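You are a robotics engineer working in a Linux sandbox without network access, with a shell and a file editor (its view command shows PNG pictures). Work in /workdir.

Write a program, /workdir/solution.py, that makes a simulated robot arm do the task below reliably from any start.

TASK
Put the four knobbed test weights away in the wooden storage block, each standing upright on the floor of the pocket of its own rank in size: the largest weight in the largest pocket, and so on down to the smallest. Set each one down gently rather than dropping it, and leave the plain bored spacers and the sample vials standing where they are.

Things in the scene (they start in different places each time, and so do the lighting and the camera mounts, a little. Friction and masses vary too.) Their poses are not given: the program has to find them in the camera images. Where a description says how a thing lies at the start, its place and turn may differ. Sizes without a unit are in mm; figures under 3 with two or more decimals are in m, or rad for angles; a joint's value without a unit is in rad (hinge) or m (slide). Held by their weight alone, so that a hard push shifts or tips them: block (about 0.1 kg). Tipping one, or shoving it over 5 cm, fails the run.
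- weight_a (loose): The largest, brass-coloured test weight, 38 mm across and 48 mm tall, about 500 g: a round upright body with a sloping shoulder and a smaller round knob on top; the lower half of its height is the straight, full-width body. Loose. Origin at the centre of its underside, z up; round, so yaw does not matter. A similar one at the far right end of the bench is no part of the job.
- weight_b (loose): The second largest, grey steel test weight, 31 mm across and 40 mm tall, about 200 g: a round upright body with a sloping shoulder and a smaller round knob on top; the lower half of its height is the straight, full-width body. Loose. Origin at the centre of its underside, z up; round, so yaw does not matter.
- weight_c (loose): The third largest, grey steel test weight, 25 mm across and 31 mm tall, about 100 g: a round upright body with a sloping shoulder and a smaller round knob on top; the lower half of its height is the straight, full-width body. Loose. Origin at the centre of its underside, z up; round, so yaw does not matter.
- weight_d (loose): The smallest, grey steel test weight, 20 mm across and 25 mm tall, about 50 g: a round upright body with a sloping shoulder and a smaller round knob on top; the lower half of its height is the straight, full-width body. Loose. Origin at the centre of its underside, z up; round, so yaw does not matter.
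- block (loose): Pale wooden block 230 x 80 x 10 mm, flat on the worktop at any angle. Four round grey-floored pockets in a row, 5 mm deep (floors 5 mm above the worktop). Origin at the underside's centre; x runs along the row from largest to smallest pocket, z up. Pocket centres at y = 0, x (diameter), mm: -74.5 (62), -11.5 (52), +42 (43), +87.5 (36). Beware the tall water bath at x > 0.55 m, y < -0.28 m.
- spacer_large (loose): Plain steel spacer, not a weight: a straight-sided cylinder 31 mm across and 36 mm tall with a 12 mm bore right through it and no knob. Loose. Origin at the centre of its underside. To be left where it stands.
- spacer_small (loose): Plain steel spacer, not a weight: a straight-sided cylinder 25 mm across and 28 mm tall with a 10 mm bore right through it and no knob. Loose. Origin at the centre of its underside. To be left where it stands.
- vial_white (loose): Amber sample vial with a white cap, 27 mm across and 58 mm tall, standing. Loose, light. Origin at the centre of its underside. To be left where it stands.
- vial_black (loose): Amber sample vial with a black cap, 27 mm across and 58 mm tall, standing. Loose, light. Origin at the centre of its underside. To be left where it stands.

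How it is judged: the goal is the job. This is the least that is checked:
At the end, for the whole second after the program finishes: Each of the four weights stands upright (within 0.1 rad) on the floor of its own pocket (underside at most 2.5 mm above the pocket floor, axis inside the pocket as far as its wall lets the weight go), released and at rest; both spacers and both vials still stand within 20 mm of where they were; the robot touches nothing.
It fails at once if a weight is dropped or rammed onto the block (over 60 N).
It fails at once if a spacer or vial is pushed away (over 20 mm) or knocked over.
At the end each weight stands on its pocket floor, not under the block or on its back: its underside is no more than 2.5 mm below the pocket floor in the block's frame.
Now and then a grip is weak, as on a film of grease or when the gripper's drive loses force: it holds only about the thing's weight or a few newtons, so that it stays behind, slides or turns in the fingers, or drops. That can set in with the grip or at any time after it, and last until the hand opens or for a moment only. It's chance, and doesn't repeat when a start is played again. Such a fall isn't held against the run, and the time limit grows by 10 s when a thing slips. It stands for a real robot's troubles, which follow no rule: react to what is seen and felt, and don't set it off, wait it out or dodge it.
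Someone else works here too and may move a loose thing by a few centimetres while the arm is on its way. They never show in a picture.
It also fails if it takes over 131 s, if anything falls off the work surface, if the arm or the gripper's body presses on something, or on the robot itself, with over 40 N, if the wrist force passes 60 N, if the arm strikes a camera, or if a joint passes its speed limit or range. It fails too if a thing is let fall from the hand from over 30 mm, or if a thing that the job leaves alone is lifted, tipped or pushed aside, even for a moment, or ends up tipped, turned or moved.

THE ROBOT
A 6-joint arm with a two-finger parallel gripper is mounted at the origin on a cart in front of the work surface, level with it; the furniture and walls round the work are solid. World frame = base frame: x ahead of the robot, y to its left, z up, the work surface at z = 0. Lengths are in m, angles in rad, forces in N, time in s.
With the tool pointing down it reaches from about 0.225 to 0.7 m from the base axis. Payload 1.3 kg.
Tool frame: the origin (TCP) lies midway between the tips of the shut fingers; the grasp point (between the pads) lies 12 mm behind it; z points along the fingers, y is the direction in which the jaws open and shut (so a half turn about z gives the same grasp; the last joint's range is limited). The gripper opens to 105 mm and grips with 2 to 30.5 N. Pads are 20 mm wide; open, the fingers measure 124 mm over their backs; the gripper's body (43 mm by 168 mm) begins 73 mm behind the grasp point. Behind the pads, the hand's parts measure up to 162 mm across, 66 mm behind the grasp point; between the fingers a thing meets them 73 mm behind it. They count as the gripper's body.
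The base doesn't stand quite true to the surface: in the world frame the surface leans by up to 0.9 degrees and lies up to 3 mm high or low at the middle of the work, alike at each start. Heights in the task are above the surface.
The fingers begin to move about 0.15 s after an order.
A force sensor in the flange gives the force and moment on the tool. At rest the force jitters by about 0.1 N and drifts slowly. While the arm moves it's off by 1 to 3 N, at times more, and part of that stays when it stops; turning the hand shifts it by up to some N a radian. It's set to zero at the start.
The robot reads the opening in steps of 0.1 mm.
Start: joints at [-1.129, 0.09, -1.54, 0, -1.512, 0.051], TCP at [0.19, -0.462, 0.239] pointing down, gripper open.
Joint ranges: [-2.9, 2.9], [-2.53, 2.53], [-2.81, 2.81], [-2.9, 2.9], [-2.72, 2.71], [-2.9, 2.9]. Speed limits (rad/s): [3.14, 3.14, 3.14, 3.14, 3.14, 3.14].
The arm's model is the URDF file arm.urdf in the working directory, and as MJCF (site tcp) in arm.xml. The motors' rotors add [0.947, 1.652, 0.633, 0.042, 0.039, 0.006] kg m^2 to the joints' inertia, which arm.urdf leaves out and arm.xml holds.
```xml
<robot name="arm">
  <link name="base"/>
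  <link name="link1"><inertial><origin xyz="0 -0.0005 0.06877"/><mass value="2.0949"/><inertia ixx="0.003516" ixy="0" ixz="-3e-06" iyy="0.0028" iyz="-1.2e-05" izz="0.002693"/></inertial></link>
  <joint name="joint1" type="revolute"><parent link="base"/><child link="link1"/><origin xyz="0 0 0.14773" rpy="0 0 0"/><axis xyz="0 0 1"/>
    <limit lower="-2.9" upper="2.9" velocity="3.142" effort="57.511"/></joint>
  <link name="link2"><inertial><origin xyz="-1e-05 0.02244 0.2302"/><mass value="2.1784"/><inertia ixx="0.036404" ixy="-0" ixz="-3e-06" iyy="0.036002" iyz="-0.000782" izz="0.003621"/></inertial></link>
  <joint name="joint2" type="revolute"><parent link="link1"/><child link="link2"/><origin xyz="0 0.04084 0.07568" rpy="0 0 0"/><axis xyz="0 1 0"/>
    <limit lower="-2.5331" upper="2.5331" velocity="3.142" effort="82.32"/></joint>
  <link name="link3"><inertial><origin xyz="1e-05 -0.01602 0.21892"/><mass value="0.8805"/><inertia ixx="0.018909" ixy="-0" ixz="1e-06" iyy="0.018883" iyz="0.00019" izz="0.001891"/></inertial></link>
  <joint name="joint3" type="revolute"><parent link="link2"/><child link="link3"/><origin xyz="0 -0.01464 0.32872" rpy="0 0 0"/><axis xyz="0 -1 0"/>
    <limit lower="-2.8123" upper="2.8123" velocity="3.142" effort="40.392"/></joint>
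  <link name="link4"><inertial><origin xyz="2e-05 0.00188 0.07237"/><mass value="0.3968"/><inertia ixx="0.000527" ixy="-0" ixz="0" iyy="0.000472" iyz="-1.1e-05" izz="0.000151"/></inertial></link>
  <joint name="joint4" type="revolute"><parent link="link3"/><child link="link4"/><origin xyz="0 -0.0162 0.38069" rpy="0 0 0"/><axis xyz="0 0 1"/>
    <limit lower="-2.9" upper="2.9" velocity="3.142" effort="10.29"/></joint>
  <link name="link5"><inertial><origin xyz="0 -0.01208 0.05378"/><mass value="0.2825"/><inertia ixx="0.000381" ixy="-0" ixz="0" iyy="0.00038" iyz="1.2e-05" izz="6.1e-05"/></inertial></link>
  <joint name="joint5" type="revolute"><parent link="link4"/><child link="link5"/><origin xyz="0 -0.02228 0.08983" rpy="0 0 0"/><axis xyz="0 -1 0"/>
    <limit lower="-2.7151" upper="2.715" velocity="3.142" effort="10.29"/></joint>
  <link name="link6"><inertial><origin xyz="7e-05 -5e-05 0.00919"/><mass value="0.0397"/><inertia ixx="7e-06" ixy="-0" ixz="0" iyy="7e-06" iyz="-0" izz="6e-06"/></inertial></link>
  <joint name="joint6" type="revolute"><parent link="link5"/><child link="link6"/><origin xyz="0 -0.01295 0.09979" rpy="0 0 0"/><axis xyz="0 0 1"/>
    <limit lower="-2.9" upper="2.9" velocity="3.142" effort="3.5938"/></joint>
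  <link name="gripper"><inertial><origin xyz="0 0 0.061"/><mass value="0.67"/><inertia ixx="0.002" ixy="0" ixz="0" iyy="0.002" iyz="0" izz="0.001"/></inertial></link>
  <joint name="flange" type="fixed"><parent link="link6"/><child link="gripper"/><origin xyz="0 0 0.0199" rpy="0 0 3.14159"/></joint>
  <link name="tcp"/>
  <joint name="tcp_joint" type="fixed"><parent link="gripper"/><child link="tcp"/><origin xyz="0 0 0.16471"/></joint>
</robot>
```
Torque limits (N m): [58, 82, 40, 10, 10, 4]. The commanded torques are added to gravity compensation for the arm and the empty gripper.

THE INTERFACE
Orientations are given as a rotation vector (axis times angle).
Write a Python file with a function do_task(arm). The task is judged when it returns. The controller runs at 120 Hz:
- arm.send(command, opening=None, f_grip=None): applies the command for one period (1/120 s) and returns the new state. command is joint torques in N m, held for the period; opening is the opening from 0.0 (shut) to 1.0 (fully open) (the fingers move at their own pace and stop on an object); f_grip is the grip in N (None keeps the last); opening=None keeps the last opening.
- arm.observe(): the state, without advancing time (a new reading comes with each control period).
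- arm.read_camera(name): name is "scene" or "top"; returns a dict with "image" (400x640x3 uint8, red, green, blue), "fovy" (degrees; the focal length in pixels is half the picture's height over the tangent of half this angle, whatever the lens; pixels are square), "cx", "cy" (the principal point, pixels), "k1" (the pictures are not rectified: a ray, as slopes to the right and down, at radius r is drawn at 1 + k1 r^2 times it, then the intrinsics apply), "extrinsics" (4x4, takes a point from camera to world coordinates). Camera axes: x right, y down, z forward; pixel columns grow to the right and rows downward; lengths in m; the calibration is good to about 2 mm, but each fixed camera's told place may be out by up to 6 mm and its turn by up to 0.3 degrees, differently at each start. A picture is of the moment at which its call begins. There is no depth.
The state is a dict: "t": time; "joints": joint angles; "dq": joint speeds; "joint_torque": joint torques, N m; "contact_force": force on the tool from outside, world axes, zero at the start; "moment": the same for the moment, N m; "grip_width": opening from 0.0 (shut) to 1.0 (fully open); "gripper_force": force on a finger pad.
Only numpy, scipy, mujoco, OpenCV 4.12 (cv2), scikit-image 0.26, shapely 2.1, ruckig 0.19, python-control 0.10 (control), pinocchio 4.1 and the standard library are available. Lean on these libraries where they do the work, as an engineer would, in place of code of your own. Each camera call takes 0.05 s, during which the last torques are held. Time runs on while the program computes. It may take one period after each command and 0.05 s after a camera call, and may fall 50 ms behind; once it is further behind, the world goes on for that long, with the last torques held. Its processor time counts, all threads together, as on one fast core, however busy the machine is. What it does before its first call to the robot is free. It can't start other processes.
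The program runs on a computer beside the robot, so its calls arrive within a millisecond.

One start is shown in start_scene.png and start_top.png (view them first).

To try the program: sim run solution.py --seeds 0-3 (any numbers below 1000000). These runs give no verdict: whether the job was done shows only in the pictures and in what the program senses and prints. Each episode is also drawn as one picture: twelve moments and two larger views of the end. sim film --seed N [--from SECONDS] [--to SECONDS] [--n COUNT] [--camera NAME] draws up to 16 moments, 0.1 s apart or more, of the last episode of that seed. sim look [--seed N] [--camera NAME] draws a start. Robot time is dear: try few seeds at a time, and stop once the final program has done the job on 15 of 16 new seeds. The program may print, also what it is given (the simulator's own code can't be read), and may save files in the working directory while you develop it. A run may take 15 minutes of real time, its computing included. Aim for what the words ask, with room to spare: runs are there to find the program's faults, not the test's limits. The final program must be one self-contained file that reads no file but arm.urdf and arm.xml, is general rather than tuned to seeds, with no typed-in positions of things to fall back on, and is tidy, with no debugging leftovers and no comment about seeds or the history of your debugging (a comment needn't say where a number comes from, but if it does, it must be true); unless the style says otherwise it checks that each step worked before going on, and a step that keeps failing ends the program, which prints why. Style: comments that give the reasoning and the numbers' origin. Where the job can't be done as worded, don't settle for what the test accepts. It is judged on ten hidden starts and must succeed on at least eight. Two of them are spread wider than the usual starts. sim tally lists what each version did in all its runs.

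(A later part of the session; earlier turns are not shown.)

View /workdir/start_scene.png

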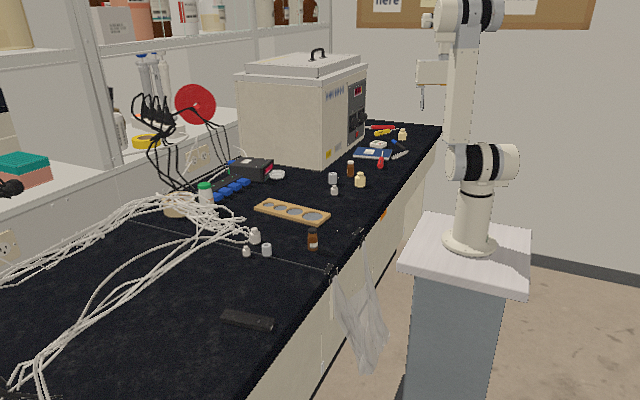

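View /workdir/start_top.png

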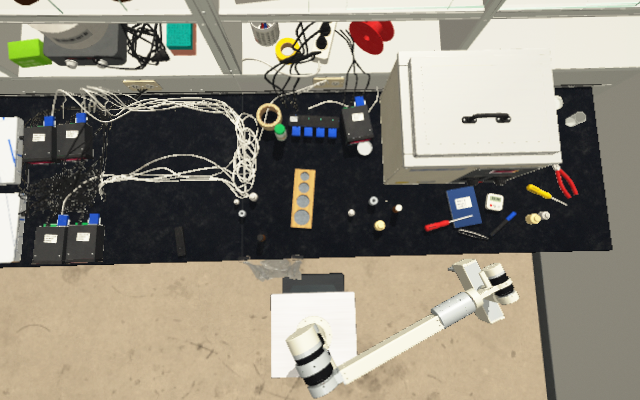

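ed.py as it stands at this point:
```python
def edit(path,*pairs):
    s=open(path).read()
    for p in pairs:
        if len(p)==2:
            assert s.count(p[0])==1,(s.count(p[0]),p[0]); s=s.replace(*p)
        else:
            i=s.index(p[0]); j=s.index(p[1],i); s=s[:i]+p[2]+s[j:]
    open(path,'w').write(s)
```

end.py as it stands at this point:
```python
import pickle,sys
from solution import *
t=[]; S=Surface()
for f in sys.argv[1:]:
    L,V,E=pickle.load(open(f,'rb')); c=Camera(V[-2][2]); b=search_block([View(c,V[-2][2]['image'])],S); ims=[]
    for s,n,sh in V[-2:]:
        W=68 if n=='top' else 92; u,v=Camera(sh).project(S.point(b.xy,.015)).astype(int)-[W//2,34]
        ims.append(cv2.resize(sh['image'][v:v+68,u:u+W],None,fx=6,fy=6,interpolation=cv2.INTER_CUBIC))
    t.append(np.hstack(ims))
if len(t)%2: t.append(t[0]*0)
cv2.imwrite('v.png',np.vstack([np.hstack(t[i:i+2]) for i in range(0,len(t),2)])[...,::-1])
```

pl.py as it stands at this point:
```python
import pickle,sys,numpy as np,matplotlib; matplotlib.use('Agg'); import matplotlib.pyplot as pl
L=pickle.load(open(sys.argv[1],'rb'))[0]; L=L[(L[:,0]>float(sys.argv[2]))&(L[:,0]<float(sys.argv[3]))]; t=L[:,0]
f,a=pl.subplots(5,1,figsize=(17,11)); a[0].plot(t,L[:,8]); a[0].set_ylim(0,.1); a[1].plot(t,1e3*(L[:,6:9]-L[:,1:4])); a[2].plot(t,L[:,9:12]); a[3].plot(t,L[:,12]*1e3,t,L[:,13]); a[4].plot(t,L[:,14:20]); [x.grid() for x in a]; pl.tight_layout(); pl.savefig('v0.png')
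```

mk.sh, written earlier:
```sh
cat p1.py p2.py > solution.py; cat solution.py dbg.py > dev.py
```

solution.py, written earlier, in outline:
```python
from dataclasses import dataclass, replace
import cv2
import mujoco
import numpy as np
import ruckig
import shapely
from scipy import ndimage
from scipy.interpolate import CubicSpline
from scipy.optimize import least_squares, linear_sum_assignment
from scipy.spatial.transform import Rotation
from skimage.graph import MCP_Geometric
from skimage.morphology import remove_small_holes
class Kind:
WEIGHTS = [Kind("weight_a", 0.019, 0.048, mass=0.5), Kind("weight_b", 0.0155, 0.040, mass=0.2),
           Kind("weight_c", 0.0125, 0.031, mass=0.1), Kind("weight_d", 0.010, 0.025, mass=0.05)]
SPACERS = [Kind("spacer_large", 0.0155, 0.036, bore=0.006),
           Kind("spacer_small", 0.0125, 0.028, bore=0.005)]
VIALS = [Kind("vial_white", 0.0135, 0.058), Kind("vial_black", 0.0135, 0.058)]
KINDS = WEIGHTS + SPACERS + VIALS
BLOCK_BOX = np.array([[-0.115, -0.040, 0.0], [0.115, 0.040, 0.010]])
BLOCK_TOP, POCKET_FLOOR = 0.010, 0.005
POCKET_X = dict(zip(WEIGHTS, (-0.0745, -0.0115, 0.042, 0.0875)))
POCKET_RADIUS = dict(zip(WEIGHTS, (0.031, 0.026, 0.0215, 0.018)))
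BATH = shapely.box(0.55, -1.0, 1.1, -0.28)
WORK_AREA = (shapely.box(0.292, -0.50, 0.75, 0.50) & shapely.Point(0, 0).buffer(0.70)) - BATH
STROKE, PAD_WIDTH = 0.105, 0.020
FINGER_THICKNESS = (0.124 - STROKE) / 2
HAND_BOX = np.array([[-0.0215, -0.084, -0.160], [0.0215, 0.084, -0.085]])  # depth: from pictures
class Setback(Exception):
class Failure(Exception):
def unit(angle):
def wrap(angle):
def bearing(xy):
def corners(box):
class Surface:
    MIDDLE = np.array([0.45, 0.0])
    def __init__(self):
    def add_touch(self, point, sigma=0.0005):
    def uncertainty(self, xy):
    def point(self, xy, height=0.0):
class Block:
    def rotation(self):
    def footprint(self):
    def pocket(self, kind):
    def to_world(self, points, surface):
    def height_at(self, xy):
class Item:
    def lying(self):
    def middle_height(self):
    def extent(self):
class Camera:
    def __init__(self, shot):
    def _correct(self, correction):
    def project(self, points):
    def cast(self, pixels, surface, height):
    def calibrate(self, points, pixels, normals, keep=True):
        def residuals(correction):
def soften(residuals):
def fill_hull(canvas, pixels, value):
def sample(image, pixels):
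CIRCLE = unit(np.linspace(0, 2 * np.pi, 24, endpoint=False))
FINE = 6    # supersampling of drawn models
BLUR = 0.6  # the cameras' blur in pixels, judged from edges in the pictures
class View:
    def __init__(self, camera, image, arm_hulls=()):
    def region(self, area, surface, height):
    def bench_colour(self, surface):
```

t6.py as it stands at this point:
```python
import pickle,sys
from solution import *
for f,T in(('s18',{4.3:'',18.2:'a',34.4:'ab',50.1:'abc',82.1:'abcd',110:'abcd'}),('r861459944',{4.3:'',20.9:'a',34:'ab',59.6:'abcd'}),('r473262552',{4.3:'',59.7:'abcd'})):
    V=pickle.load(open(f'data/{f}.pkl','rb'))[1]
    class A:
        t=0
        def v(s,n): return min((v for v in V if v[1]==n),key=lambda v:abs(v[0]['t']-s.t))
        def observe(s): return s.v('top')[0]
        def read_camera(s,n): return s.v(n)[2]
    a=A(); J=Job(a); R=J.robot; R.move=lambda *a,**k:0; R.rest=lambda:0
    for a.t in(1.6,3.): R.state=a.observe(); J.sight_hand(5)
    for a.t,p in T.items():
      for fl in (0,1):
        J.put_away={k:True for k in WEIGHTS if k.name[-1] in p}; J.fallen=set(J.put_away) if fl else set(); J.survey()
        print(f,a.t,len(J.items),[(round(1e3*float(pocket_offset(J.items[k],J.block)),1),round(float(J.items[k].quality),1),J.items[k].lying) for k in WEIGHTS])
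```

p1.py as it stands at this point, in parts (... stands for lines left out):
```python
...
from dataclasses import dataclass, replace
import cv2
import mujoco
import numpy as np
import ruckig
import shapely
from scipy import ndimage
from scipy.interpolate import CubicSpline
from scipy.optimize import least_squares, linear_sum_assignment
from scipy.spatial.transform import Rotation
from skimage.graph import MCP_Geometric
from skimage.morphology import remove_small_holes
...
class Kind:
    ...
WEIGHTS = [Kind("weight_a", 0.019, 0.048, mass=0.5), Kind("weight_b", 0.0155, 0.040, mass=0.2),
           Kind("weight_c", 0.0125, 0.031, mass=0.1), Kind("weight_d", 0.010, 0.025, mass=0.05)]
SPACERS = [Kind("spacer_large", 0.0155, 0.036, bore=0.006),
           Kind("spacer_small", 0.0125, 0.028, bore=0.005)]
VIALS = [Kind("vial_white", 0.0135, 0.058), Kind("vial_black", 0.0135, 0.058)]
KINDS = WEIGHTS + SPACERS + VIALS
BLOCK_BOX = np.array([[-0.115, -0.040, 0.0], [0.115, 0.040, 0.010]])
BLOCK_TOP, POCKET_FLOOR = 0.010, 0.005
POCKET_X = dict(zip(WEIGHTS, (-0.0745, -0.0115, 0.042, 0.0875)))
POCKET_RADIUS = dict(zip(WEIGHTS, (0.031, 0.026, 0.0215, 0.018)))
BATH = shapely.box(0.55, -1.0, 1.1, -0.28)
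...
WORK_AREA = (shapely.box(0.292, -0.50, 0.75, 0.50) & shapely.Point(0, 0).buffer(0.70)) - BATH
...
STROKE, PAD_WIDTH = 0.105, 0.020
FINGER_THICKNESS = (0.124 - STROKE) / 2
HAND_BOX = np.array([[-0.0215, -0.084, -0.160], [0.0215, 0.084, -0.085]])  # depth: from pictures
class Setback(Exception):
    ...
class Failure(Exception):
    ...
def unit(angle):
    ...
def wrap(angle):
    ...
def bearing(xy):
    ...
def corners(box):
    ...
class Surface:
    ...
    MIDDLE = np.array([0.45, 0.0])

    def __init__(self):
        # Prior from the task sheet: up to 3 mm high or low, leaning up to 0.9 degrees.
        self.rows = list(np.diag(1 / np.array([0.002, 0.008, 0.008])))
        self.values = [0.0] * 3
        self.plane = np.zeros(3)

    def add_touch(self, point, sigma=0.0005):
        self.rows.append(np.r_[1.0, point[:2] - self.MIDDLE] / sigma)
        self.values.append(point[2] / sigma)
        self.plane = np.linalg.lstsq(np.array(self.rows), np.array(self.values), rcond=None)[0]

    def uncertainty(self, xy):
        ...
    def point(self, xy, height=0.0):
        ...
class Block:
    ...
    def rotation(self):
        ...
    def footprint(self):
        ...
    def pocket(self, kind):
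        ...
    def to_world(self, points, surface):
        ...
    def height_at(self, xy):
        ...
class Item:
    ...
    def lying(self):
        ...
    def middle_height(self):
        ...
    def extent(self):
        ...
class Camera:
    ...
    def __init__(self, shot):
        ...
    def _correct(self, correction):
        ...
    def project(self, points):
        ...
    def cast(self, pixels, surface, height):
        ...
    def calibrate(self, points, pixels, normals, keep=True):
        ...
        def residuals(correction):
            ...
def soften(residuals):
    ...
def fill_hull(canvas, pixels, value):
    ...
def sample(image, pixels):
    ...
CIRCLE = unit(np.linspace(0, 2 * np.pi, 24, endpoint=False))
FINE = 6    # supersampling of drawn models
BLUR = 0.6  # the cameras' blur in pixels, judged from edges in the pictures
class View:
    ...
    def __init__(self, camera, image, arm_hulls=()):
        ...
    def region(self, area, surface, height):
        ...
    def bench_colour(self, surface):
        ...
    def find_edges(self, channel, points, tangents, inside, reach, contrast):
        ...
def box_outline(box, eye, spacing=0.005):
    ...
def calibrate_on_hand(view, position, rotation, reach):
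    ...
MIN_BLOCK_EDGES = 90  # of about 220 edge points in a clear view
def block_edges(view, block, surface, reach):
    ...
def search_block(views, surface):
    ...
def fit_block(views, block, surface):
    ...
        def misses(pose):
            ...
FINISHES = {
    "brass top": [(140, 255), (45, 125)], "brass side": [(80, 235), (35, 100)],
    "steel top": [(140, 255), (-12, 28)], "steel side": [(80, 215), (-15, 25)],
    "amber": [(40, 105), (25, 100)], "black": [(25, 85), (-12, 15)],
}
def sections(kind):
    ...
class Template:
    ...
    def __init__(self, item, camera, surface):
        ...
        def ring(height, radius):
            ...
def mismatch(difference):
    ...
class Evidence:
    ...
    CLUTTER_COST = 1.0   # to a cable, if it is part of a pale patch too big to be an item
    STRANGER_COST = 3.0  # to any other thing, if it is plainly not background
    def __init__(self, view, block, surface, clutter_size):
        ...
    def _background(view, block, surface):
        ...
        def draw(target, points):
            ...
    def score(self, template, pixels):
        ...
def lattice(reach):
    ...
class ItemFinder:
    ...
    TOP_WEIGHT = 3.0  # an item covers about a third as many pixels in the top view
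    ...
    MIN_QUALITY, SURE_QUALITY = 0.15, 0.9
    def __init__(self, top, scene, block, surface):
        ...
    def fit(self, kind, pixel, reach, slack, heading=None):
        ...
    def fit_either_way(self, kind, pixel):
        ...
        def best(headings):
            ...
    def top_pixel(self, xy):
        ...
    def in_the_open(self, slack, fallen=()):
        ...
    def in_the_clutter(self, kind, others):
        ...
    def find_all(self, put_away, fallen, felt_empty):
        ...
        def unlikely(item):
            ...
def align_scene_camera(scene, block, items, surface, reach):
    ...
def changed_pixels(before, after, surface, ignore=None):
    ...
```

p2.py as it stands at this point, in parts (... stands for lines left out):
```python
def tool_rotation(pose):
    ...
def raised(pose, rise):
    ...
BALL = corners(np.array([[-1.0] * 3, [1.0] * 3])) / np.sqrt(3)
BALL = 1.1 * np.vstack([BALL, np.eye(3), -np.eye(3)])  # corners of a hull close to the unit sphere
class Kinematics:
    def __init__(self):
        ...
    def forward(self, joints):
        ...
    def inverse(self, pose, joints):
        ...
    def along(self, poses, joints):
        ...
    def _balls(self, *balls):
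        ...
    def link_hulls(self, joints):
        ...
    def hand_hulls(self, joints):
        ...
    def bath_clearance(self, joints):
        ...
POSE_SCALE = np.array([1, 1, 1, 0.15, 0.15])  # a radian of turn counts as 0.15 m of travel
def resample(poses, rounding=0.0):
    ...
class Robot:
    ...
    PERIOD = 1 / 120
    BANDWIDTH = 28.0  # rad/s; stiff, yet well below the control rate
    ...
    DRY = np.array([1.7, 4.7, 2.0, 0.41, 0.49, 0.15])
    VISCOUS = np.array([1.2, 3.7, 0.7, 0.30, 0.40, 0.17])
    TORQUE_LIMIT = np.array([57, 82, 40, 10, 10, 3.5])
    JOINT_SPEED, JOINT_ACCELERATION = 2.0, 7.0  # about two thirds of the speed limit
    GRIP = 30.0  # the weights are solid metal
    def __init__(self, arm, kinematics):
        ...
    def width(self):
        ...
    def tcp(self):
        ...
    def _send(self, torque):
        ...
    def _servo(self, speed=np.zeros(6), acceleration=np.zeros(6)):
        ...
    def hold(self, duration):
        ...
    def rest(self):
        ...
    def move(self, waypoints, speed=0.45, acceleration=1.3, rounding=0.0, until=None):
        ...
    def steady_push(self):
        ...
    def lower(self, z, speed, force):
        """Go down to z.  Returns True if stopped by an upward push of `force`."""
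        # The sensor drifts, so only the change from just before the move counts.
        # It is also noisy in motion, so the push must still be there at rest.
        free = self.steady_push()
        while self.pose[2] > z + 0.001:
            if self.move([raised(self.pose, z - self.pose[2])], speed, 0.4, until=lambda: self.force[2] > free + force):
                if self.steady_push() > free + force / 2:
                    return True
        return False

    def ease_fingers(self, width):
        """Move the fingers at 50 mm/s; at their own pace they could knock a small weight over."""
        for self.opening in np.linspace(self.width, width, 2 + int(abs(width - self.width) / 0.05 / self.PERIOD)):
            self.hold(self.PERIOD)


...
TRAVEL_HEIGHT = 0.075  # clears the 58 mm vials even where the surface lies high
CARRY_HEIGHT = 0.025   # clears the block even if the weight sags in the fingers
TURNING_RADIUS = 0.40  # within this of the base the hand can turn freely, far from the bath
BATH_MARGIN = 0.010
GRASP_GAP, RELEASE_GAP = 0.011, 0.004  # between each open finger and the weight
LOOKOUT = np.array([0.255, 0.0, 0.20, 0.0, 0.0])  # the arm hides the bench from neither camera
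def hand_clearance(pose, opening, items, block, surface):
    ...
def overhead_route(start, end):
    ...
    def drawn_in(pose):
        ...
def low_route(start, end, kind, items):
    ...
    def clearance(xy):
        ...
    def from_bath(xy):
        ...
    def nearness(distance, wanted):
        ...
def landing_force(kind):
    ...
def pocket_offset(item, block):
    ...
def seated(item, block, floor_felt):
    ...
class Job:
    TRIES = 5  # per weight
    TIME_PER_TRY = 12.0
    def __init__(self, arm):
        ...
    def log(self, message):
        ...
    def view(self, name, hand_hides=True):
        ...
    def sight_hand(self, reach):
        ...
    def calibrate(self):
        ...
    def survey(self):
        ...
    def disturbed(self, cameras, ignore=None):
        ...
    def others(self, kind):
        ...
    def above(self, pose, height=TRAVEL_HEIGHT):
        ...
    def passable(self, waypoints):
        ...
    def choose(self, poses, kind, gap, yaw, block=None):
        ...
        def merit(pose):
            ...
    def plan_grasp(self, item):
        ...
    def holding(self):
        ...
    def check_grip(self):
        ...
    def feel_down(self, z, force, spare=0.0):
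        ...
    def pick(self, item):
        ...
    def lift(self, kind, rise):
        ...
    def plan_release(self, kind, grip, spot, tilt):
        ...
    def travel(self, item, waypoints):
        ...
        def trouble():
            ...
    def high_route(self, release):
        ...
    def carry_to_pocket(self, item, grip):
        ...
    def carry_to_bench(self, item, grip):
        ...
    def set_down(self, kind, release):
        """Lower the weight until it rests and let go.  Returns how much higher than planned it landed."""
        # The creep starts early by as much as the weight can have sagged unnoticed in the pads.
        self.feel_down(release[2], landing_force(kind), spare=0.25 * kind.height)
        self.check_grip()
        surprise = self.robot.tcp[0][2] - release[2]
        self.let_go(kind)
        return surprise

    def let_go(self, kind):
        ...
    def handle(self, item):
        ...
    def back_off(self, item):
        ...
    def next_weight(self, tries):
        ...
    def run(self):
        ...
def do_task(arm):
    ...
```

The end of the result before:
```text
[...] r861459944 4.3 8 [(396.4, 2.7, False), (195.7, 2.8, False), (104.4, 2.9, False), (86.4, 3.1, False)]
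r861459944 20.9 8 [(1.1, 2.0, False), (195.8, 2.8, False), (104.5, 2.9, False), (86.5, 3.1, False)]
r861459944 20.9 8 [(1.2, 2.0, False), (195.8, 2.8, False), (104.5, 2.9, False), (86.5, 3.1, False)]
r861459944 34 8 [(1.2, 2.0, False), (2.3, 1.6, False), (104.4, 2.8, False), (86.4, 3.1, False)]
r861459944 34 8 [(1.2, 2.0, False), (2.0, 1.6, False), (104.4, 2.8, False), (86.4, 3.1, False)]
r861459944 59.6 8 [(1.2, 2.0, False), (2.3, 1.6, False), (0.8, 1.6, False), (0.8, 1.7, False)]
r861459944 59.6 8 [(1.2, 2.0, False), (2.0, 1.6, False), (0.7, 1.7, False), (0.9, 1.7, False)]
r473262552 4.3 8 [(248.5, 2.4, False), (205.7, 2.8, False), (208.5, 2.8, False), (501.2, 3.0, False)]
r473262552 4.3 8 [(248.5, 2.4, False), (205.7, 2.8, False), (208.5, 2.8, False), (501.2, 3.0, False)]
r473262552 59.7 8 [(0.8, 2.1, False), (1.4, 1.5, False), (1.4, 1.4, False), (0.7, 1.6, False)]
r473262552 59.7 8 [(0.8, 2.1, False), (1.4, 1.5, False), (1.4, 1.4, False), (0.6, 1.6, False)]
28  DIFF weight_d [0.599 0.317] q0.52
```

```bash
cd /workdir; cat > har.py <<'E'

def _lay(J,kind):
    R=J.robot; it=J.items[kind]; pg=J.plan_grasp
    def plan(item):
        ps=[np.r_[J.surface.point(item.xy,max(.009,.3*kind.height)),y,t] for y in np.radians(np.arange(-120,121,15)) for t in(np.pi/4,-np.pi/4)]
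        return J.choose(ps,kind,GRASP_GAP,1.2,J.block),2*(kind.radius+GRASP_GAP)
    J.plan_grasp=plan; g=J.pick(it); J.plan_grasp=pg; J.lift(kind,.08)
    p=R.pose.copy(); p[4]*=-1; R.move([p],.15); R.lower(.03,.07,6); R.lower(0,.012,landing_force(kind)); J.let_go(kind); J.log('LAID')
def _cal(J):
    for x,y,yaw in((.42,-.14,-.55),(.38,-.05,.5),(.40,-.05,-.4)):
        J.robot.move([np.array([x,y,.09,yaw,0.])]); J.robot.rest(); J.sight_hand(reach=5)
    J.survey()
    k=max(WEIGHTS[1:],key=lambda k:min([np.linalg.norm(o.xy-J.items[k].xy) for o in J.others(k)]+[BATH.distance(shapely.Point(J.items[k].xy))/2]) * (J.items[k].quality>1))
    _lay(J,k)
Job.calibrate=_cal
E
cat dev.py har.py > devh.py; sim run devh.py --seeds 13 | cut -c1-230
```

```text
seed 13: ran (10.54 s, 0.77 s of it while the program computed)
  peaks (forces smoothed over 0.04 s; joint_speed as a share of its limit): {'wrist_N': 0.99, 'joint_speed': 0.65}; upsets: ['weight_a was moved 32 mm at 6.8 s']
  printed:
      1.6 s    hand 5 [-0.2, 0.9, -0.3, -1.4, -0.4, -0.2, 209.5]
      2.7 s    hand 15 [-0.5, 1.2, 0.7, -1.9, -0.9, -1.1, 287.1]
      3.7 s    hand 23 [-0.5, 1.2, 0.3, -1.8, -1.0, -1.7, 313.0]
      4.8 s  survey wa(436,325 q2.6) wb(560,-200 q2.6) wc(501,-343 q2.6) wd(580,314 q1.7) sl(398,-313 q2.5) ss(368,-240 q2.8) vw(365,349 q2.0) vb(375,226 q1.2) blk [490.  63.] 5.98
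       changed 161 top 9.1
      9.1 s  giving up: something has been moved
    data/r914162002.pkl
seed 13 drawn, picture: /workdir/pics/film_16_13.png
1 run
```

```bash
cd /workdir; python3 - <<'E'
from ed import edit
edit('har.py',("    _lay(J,k)\n","    try: _lay(J,k)\n    except Setback as e:\n        print(e); J.__dict__.pop('plan_grasp',0); J.survey(); _lay(J,k)\n"))
import pickle
from solution import *
for f,T in(('s18',(68.2,82.1)),('r861459944',(46.9,59.6)),('r473262552',(44.2,59.7))):
    V=pickle.load(open(f'data/{f}.pkl','rb'))[1]; S=Surface()
    a,b=[min((v for v in V if v[1]=='scene'),key=lambda v:abs(v[0]['t']-t))[2] for t in T]
    print(changed_pixels(View(Camera(a),a['image']),View(Camera(a),b['image']),S))
E
cat dev.py har.py > devh.py; sim run devh.py --seeds 13 | cut -c1-230
```

```text
37
41
109
seed 13: ran (22.97 s, 1.61 s of it while the program computed)
  peaks (forces smoothed over 0.04 s; joint_speed as a share of its limit): {'wrist_N': 4.71, 'joint_speed': 0.65}; upsets: ['weight_a was moved 32 mm at 6.9 s']
  printed:
      1.6 s    hand 5 [-0.2, 0.9, -0.3, -1.4, -0.4, -0.2, 209.5]
      2.7 s    hand 15 [-0.5, 1.2, 0.7, -1.9, -0.9, -1.1, 287.1]
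      3.7 s    hand 23 [-0.5, 1.2, 0.3, -1.8, -1.0, -1.7, 313.0]
      4.8 s  survey wa(436,325 q2.6) wb(560,-200 q2.6) wc(501,-343 q2.6) wd(580,314 q1.7) sl(398,-313 q2.5) ss(368,-240 q2.8) vw(365,349 q2.0) vb(375,226 q1.2) blk [490.  63.] 5.98
       changed 161 top 9.2
    something has been moved
     12.5 s  survey wa(418,298 q2.5) wb(560,-200 q2.6) wc(501,-343 q2.6) wd(580,320 q1.7) sl(398,-313 q2.5) ss(368,-240 q2.8) vw(364,349 q2.0) vb(375,226 q1.2) blk [490.  63.] 5.99
     18.9 s    touch +3.1 mm at [0.5793 0.3195 0.0098 1.309  0.7854]
     21.6 s  giving up: the path is out of the arm's reach
    data/r103111350.pkl
seed 13 drawn, picture: /workdir/pics/film_17_13.png
1 run
```

```bash
cd /workdir; sed -i 's/ \* (J.items\[k\].quality>1))/ * (J.items[k].quality>1)*(np.linalg.norm(J.items[k].xy)<.53))/' har.py; cat dev.py har.py > devh.py; sim run devh.py --seeds 14 | cut -c1-230
```

```text
seed 14: ran (97.23 s, 4.84 s of it while the program computed)
  peaks (forces smoothed over 0.04 s; joint_speed as a share of its limit): {'wrist_N': 6.39, 'joint_speed': 0.65}
  printed:
      1.6 s    hand 8 [-1.8, -0.7, -0.1, 1.1, -2.8, 0.5, 20.3]
      2.7 s    hand 18 [-2.0, -0.3, 0.4, 0.5, -3.2, -0.3, 220.6]
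      3.7 s    hand 26 [-2.0, -0.4, -0.6, 0.9, -3.4, -1.3, 273.3]
      4.8 s  survey wa(521,415 q2.7) wb(430,-267 q2.8) wc(380,330 q2.8) wd(531,-206 q2.7) sl(341,-189 q2.5) ss(487,326 q2.6) vw(463,-355 q1.8) vb(387,226 q1.3) blk [587. 129.] 3.47
     10.1 s    touch +2.1 mm at [ 0.3814  0.3278  0.0086  1.309  -0.7854]
     19.0 s  LAID
     21.6 s  survey wa(521,411 q2.6) wb(430,-267 q2.7) wc(381,318 q2.4 LYING 4.54) wd(531,-207 q2.7) sl(341,-189 q2.5) ss(488,323 q2.6) vw(463,-355 q1.7) vb(388,224 q1.3) blk [587. 127.] 3.46
     27.4 s    touch -0.0 mm at [0.3818 0.3248 0.0085 1.3963 0.7854]
     29.3 s    HIGH route
     34.2 s    touch +3.0 mm at [ 0.3813  0.3214  0.0137  1.403  -0.7854]
     35.4 s  weight_c: stood up again
     37.1 s  survey wa(521,411 q2.7) wb(430,-268 q2.7) wc(381,323 q2.9) wd(531,-207 q2.7) sl(341,-189 q2.5) ss(487,323 q2.6) vw(463,-355 q1.7) vb(387,225 q1.3) blk [587. 127.] 3.46
     41.8 s    touch +0.5 mm at [ 0.3818  0.3226  0.0022  0.0476 -0.    ]
     48.4 s    touch +1.5 mm at [0.547  0.1141 0.0164 0.0311 0.    ]
     49.6 s  weight_c: set down in its pocket
     51.0 s  survey wa(521,411 q2.6) wb(430,-268 q2.7) wc(546,113 q1.7) wd(531,-207 q2.7) sl(340,-189 q2.5) ss(488,323 q2.6) vw(463,-355 q1.7) vb(387,225 q1.3) blk [587. 127.] 3.46
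     56.1 s    touch +1.1 mm at [0.5214 0.4115 0.003  0.0133 0.    ]
     63.3 s    touch +1.0 mm at [0.6578 0.1505 0.0214 0.0505 0.    ]
     64.4 s  weight_a: set down in its pocket
     66.2 s  survey wa(659,149 q1.6) wb(430,-268 q2.7) wc(546,113 q1.7) wd(531,-207 q2.7) sl(340,-189 q2.5) ss(488,324 q2.6) vw(463,-355 q1.8) vb(388,225 q1.3) blk [587. 127.] 3.46
     70.6 s    touch +2.7 mm at [ 0.4296 -0.2676  0.0013 -0.0336 -0.    ]
     78.7 s    touch -0.3 mm at [ 0.5982  0.131   0.0192  0.041  -0.    ]
     79.9 s  weight_b: set down in its pocket
     81.4 s  survey wa(659,149 q1.6) wb(597,129 q1.5) wc(546,113 q1.7) wd(530,-206 q2.7) sl(340,-189 q2.5) ss(488,323 q2.6) vw(463,-354 q1.8) vb(388,225 q1.3) blk [587. 127.] 3.46
     86.1 s    touch +0.1 mm at [ 0.5303 -0.2062  0.002  -0.2403  0.    ]
     92.8 s    touch -0.2 mm at [ 0.504   0.0997  0.0144  0.0208 -0.    ]
     94.0 s  weight_d: set down in its pocket
     95.3 s  survey wa(659,149 q1.6) wb(597,129 q1.5) wc(546,113 q1.7) wd(503,98 q1.4) sl(340,-188 q2.6) ss(488,324 q2.6) vw(463,-354 q1.8) vb(388,225 q1.3) blk [587. 127.] 3.46
     95.3 s  done: the weights are seen 1.9, 2.2, 1.9, 1.8 mm from their pockets' centres
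    data/r995438770.pkl
seed 14 drawn, picture: /workdir/pics/film_18_14.png
1 run
```

```bash
cd /workdir; sed -i 's/sigma=0.0005/sigma=0.0007/' p1.py; sh mk.sh; sim run dev.py --seeds 13,20,28,55 > o.txt; grep -v -E "hand [0-9]|survey" o.txt | cut -c1-230
```

```text
seed 13: ran (63.34 s, 3.1 s of it while the program computed)
  peaks (forces smoothed over 0.04 s; joint_speed as a share of its limit): {'wrist_N': 5.73, 'joint_speed': 0.51}; upsets: ['weight_a was moved 32 mm at 2.5 s']
  printed:
      9.2 s    touch +2.7 mm at [ 0.4182  0.2965  0.0022 -0.0366  0.    ]
     15.8 s    touch +0.5 mm at [0.4182 0.0846 0.0205 0.025  0.    ]
     17.0 s  weight_a: set down in its pocket
     22.7 s    touch +2.6 mm at [ 0.5595 -0.1999  0.0022 -0.6054  0.    ]
     29.6 s    touch -0.2 mm at [ 0.4786  0.0658  0.0186 -0.5614  0.    ]
     30.8 s  weight_b: set down in its pocket
     36.9 s    touch -0.7 mm at [ 0.5004 -0.3416  0.0031  0.0556  0.2   ]
     44.7 s    touch -0.4 mm at [ 0.5295  0.0503  0.0159 -0.0799  0.2   ]
     45.9 s  weight_c: set down in its pocket
     52.2 s    touch +0.3 mm at [ 0.5781  0.3169  0.0031 -0.0219  0.    ]
     58.7 s    touch -0.2 mm at [ 0.5731  0.0369  0.0147  0.0643 -0.    ]
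     59.9 s  weight_d: set down in its pocket
     61.3 s  done: the weights are seen 0.2, 0.7, 1.0, 0.7 mm from their pockets' centres
    data/r716561586.pkl
seed 20: ran (76.22 s, 4.53 s of it while the program computed)
  peaks (forces smoothed over 0.04 s; joint_speed as a share of its limit): {'wrist_N': 7.92, 'joint_speed': 0.51}; upsets: ['weight_a was moved 26 mm at 2.5 s']
  printed:
      9.3 s    touch +2.3 mm at [0.331  0.3474 0.0019 0.0235 0.    ]
     18.1 s    touch +1.4 mm at [ 0.4298 -0.0639  0.0204  0.0269  0.    ]
     19.2 s  weight_a: set down in its pocket
     25.3 s    touch +2.2 mm at [ 0.6009  0.2379  0.003  -0.0154  0.    ]
     32.3 s    touch +0.5 mm at [ 0.444  -0.0023  0.0183 -0.1797  0.    ]
     33.5 s  weight_b: set down in its pocket
     39.0 s    touch +0.3 mm at [ 0.4589  0.1888  0.0023 -0.0031  0.    ]
     40.3 s  weight_c: the grip is only 10.0 N
     47.6 s    touch +0.2 mm at [ 0.459   0.1887  0.0023 -0.0037  0.    ]
     54.9 s    touch -4.2 mm at [0.4558 0.05   0.012  0.6329 0.    ]
     56.1 s  weight_c: set down in its pocket
     62.5 s    touch +0.9 mm at [ 0.4724 -0.3104  0.0014 -0.0574  0.    ]
     71.6 s    touch -0.4 mm at [0.4666 0.0946 0.0141 0.8981 0.    ]
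     72.8 s  weight_d: set down in its pocket
     74.1 s  done: the weights are seen 3.3, 3.2, 2.1, 2.1 mm from their pockets' centres
    data/r615522538.pkl
seed 28: ran (77.93 s, 4.24 s of it while the program computed)
  peaks (forces smoothed over 0.04 s; joint_speed as a share of its limit): {'wrist_N': 5.04, 'joint_speed': 0.64}
  printed:
      9.3 s    touch +1.8 mm at [ 0.472  -0.3218  0.0014  0.0565  0.    ]
     10.8 s  weight_a: the grip is only 11.0 N
     18.4 s    touch +0.1 mm at [ 0.4719 -0.3223  0.0015  0.0552  0.    ]
     26.9 s    touch +3.4 mm at [0.6591 0.1733 0.0216 0.0826 0.    ]
     28.0 s  weight_a: set down in its pocket
     35.1 s    touch +3.7 mm at [0.415  0.4268 0.0024 0.0162 0.    ]
     43.0 s    touch +0.9 mm at [0.6488 0.1112 0.0194 0.6934 0.    ]
     44.2 s  weight_b: set down in its pocket
     50.5 s    touch +0.3 mm at [0.4632 0.2781 0.0025 0.0172 0.    ]
     57.5 s    touch +0.7 mm at [0.6397 0.0575 0.0168 0.7877 0.    ]
     58.7 s  weight_c: set down in its pocket
     65.4 s    touch +0.9 mm at [ 0.5977  0.3176  0.0032 -0.0352  0.    ]
     72.9 s    touch -2.4 mm at [0.6321 0.0126 0.0128 1.0671 0.    ]
     74.1 s  weight_d: set down in its pocket
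     75.8 s  done: the weights are seen 1.4, 0.6, 1.9, 3.5 mm from their pockets' centres
    data/r954307505.pkl
seed 55: ran (62.85 s, 3.21 s of it while the program computed)
  peaks (forces smoothed over 0.04 s; joint_speed as a share of its limit): {'wrist_N': 5.86, 'joint_speed': 0.51}; upsets: ['weight_a was moved 21 mm at 2.2 s']
  printed:
      8.9 s    touch +2.6 mm at [0.4464 0.1987 0.0023 0.0253 0.    ]
     14.8 s    touch +0.6 mm at [ 0.5099  0.0895  0.0209 -0.0007  0.    ]
     16.0 s  weight_a: set down in its pocket
     22.0 s    touch +1.1 mm at [ 0.396  -0.2088  0.0012  0.0379  0.    ]
     29.1 s    touch +0.6 mm at [0.5648 0.0598 0.0189 0.1055 0.    ]
     30.3 s  weight_b: set down in its pocket
     36.1 s    touch -0.3 mm at [ 0.3338 -0.2699  0.0008 -0.0255  0.    ]
     43.7 s    touch +0.9 mm at [0.6117 0.0344 0.0168 0.0562 0.    ]
     44.9 s  weight_c: set down in its pocket
     51.1 s    touch +0.6 mm at [ 0.5373  0.2845  0.0028 -0.0371  0.    ]
     58.0 s    touch +0.5 mm at [ 0.6517  0.0127  0.015  -0.155   0.    ]
     59.2 s  weight_d: set down in its pocket
     60.8 s  done: the weights are seen 1.4, 0.7, 0.9, 1.7 mm from their pockets' centres
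    data/r900100768.pkl
seed 13 drawn, picture: /workdir/pics/film_22_13.png
seed 20 drawn, picture: /workdir/pics/film_22_20.png
seed 28 drawn, picture: /workdir/pics/film_22_28.png
seed 55 drawn, picture: /workdir/pics/film_22_55.png
4 run
```

```bash
cd /workdir; python3 end.py $(grep -o "data/r.*pkl" o.txt); python3 pl.py data/r615522538.pkl 38 58; cp v0.png v1.png;python3 pl.py data/r954307505.pkl 64 76; python3 -c "
import cv2,numpy as np;cv2.imwrite('v0.png',cv2.resize(np.hstack([cv2.imread('v1.png'),cv2.imread('v0.png')]),None,fx=.58,fy=.8,interpolation=3))"
```

View /workdir/v.png

View /workdir/v0.png

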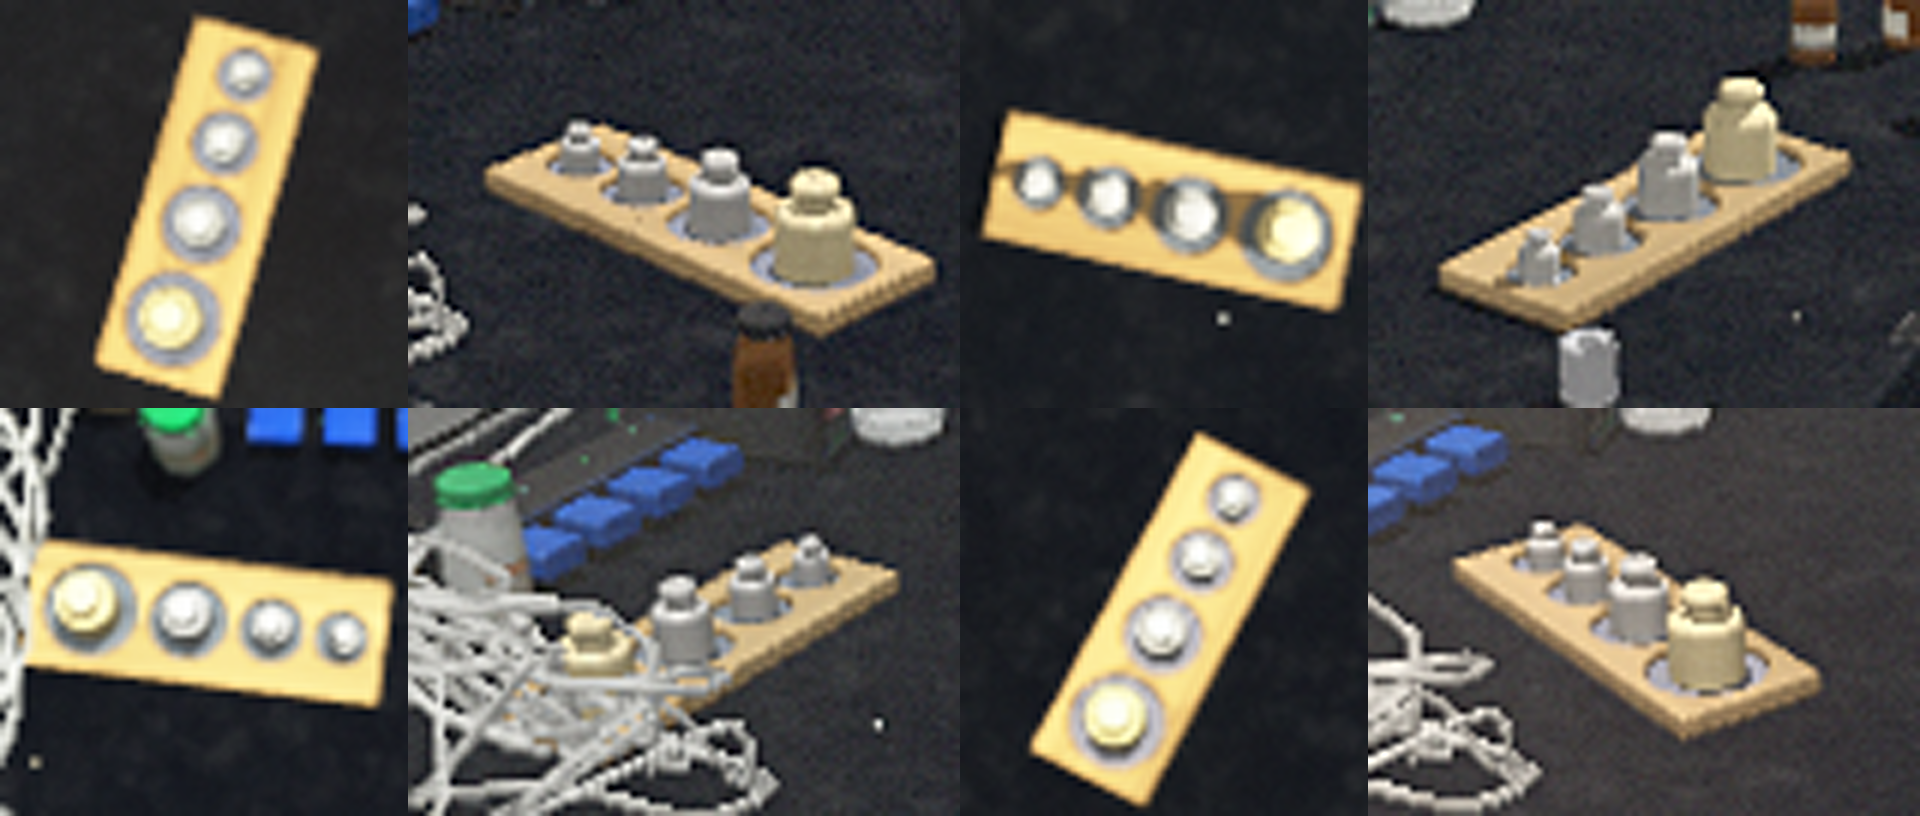

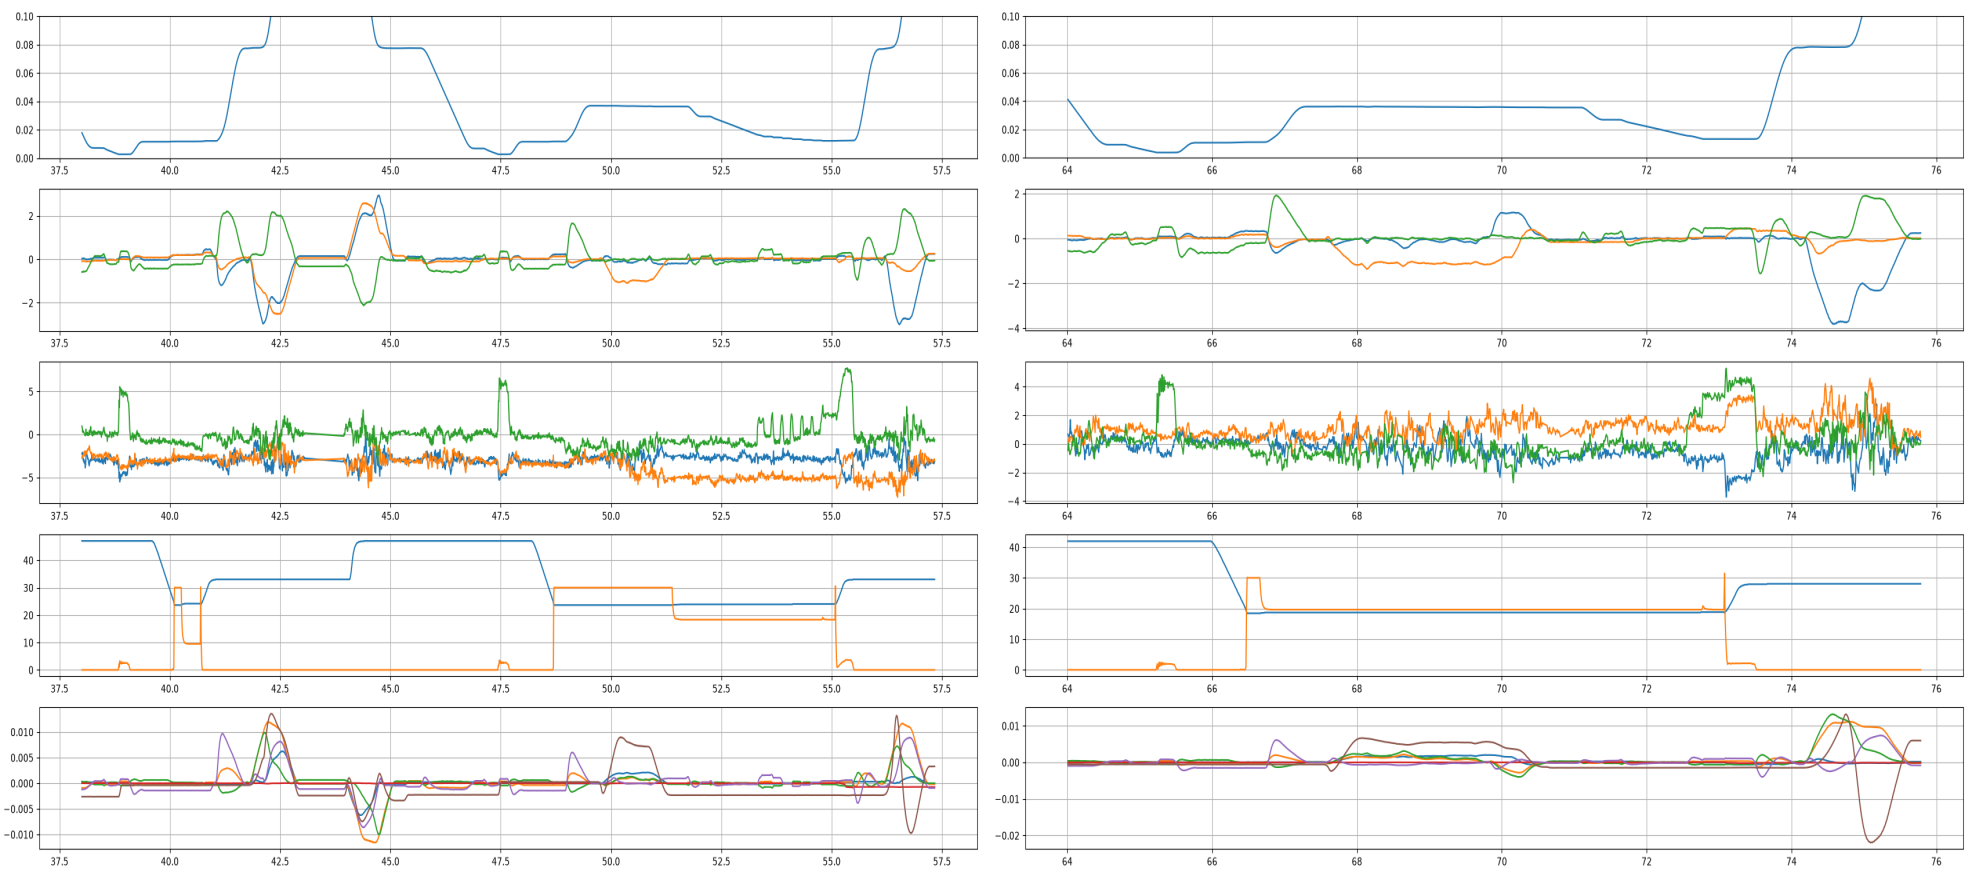

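```bash
cd /workdir; python3 - <<'E'
from ed import edit
edit('p2.py',
("        # It is also noisy in motion","    def ease_fingers",'''        # It is also noisy in motion, so the push must still be there at rest, or else
        # come again at once, as it does when a landed weight slides in a weak grip.
        free, last_stop = self.steady_push(), np.inf
        while self.pose[2] > z + 0.001:
            if self.move([raised(self.pose, z - self.pose[2])], speed, 0.4, until=lambda: self.force[2] > free + force):
                if self.steady_push() > free + force / 2 or last_stop - self.pose[2] < 0.0015:
                    return True
                last_stop = self.pose[2]
        return False

'''),
("        surprise = self.robot.tcp[0][2] - release[2]\n","""        surprise = self.robot.tcp[0][2] - release[2]
        # Stop pressing first, lest a fingertip on the block drag it along as it opens.
        self.robot.move([raised(release, surprise + 0.0002)], 0.012)
"""))
E
sh mk.sh; cat > har2.py <<'E'

_st={'done':set(),'until':0}
_s0=Robot._send; _h0=Job.handle
def _h(J,item): _st.update(J=J,k=item.kind); return _h0(J,item)
Job.handle=_h
Job.holding=lambda J: J.robot.width>J.held_width-.0015
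def _s(R,tq):
    J=_st.get('J'); t=R.state['t']
    if J and R.payload and _st['k'] not in _st['done'] and _st['k'] is not WEIGHTS[1] and J.block.footprint.distance(shapely.Point(R.pose[:2]))<.03:
        _st['done'].add(_st['k']); _st['until']=t+.1; J.log('STAGED DROP')
    o=R.opening
    if t<_st['until']: R.opening=J.held_width+.003
    _s0(R,tq); R.opening=o
Robot._send=_s
E
cat dev.py har2.py > devh.py;  sim run devh.py --seeds 7,9 > o.txt; grep -v -E "hand [0-9]" o.txt | sed -E 's/ sl\(.*blk/ blk/' | cut -c1-200
```

```text
seed 7: stopped at 131.01 s: out of time (131.01 s, 7.34 s of it while the program computed)
  peaks (forces smoothed over 0.04 s; joint_speed as a share of its limit): {'wrist_N': 6.37, 'joint_speed': 0.64}
  printed:
      4.3 s  survey wa(332,-408 q2.4) wb(377,-291 q2.3) wc(389,-210 q2.4) wd(422,-331 q2.6) blk [471.  38.] 5.76
      9.3 s    touch +0.9 mm at [ 0.3324 -0.4081  0.0005  0.0289  0.    ]
     14.9 s  STAGED DROP
     15.4 s  weight_a: it slipped (the fingers are 35.2 mm apart)
     18.6 s  survey wa(391,63 q1.5) wb(376,-291 q2.3) wc(389,-210 q2.4) wd(422,-330 q2.6) blk [470.  36.] 5.80
     22.7 s    touch +1.8 mm at [0.3907 0.0634 0.0117 0.03   0.    ]
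     27.4 s    touch +1.3 mm at [ 0.404   0.0709  0.0201 -0.0009  0.    ]
     28.7 s  weight_a: set down in its pocket
     29.8 s  survey wa(401,71 q2.0) wb(377,-291 q2.3) wc(389,-210 q2.4) wd(422,-330 q2.6) blk [470.  36.] 5.79
     34.0 s    touch +0.7 mm at [ 0.3765 -0.2911  0.001  -0.0033  0.    ]
     41.5 s    touch +1.2 mm at [ 0.4602  0.0418  0.0185 -0.084   0.    ]
     42.8 s  weight_b: set down in its pocket
     44.0 s  survey wa(401,70 q2.0) wb(459,42 q1.5) wc(389,-210 q2.4) wd(422,-330 q2.6) blk [470.  36.] 5.79
     48.3 s    touch +0.6 mm at [ 0.3894 -0.2097  0.0012  0.0295  0.    ]
     51.9 s  STAGED DROP
     52.4 s  weight_c: it slipped (the fingers are 16.0 mm apart)
     55.5 s  survey wa(401,70 q2.0) wb(459,42 q1.4) wc(502,-7 q1.6) wd(422,-330 q2.6) blk [470.  36.] 5.79
     59.8 s    touch +1.2 mm at [ 0.5015 -0.0071  0.0073 -0.0139  0.    ]
     64.7 s    touch +0.9 mm at [0.5073 0.0161 0.0162 0.0318 0.    ]
     66.1 s  weight_c: set down in its pocket
     67.3 s  survey wa(400,70 q2.0) wb(459,42 q1.5) wc(507,16 q1.4) wd(422,-330 q2.6) blk [470.  36.] 5.79
     71.9 s    touch +0.3 mm at [ 0.4221 -0.3304  0.0012 -0.0095  0.    ]
     76.3 s  STAGED DROP
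     76.8 s  weight_d: it slipped (the fingers are 8.8 mm apart)
     80.0 s  survey wa(400,70 q2.0) wb(459,42 q1.5) wc(507,16 q1.3) wd(545,-30 q2.1) blk [470.  36.] 5.79
     84.2 s    touch +5.1 mm at [ 0.5446 -0.0297  0.0112 -0.0542  0.    ]
     88.7 s    touch +4.7 mm at [ 0.5473 -0.005   0.0183 -0.0092  0.    ]
     90.0 s  weight_d: set down in its pocket
     91.4 s  survey wa(400,70 q2.0) wb(459,42 q1.5) wc(507,16 q1.3) wd(550,-3 q1.0 LYING 0.52) blk [470.  36.] 5.79
     96.3 s    touch +0.7 mm at [ 0.5465 -0.0057  0.0185  0.5236 -0.7854]
     98.2 s    HIGH route
    103.4 s    touch +1.4 mm at [ 0.503  -0.0877  0.0109  0.5305  0.7854]
    104.8 s  weight_d: stood up again
    107.2 s  survey wa(400,70 q2.0) wb(459,42 q1.5) wc(506,16 q1.4) wd(503,-87 q2.9 LYING 3.67) blk [470.  36.] 5.79
    113.1 s    touch +0.4 mm at [ 0.5068 -0.0848  0.0086  0.5236  0.7854]
    115.0 s    HIGH route
    120.2 s    touch -0.3 mm at [ 0.5059 -0.0851  0.01    0.3579 -0.7854]
    121.5 s  weight_d: stood up again
    123.1 s  survey wa(400,70 q2.0) wb(459,42 q1.5) wc(507,16 q1.3) wd(507,-84 q2.9) blk [470.  36.] 5.79
    127.5 s    touch +0.7 mm at [ 0.5074 -0.0845  0.002   0.2278  0.    ]
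    data/r283771340.pkl
seed 9: stopped at 11.64 s: the force at the wrist passed 60 N (11.64 s, 0.68 s of it while the program computed)
  peaks (forces smoothed over 0.04 s; joint_speed as a share of its limit): {'wrist_N': 60.1, 'joint_speed': 0.41}; upsets: ['weight_a was moved 22 mm at 0.8 s']
  printed:
      4.3 s  survey wa(368,-276 q2.1) wb(415,264 q2.6) wc(458,359 q2.6) wd(413,-378 q2.6) blk [584.  19.] 2.94
      9.1 s    touch +1.3 mm at [ 0.3679 -0.2754  0.0009  0.0107  0.    ]
     11.3 s  weight_a: it slipped (the fingers are 11.3 mm apart)
    data/r475324433.pkl
seed 7 drawn, picture: /workdir/pics/film_24_7.png
seed 9 drawn, picture: /workdir/pics/film_24_9.png
2 run
```

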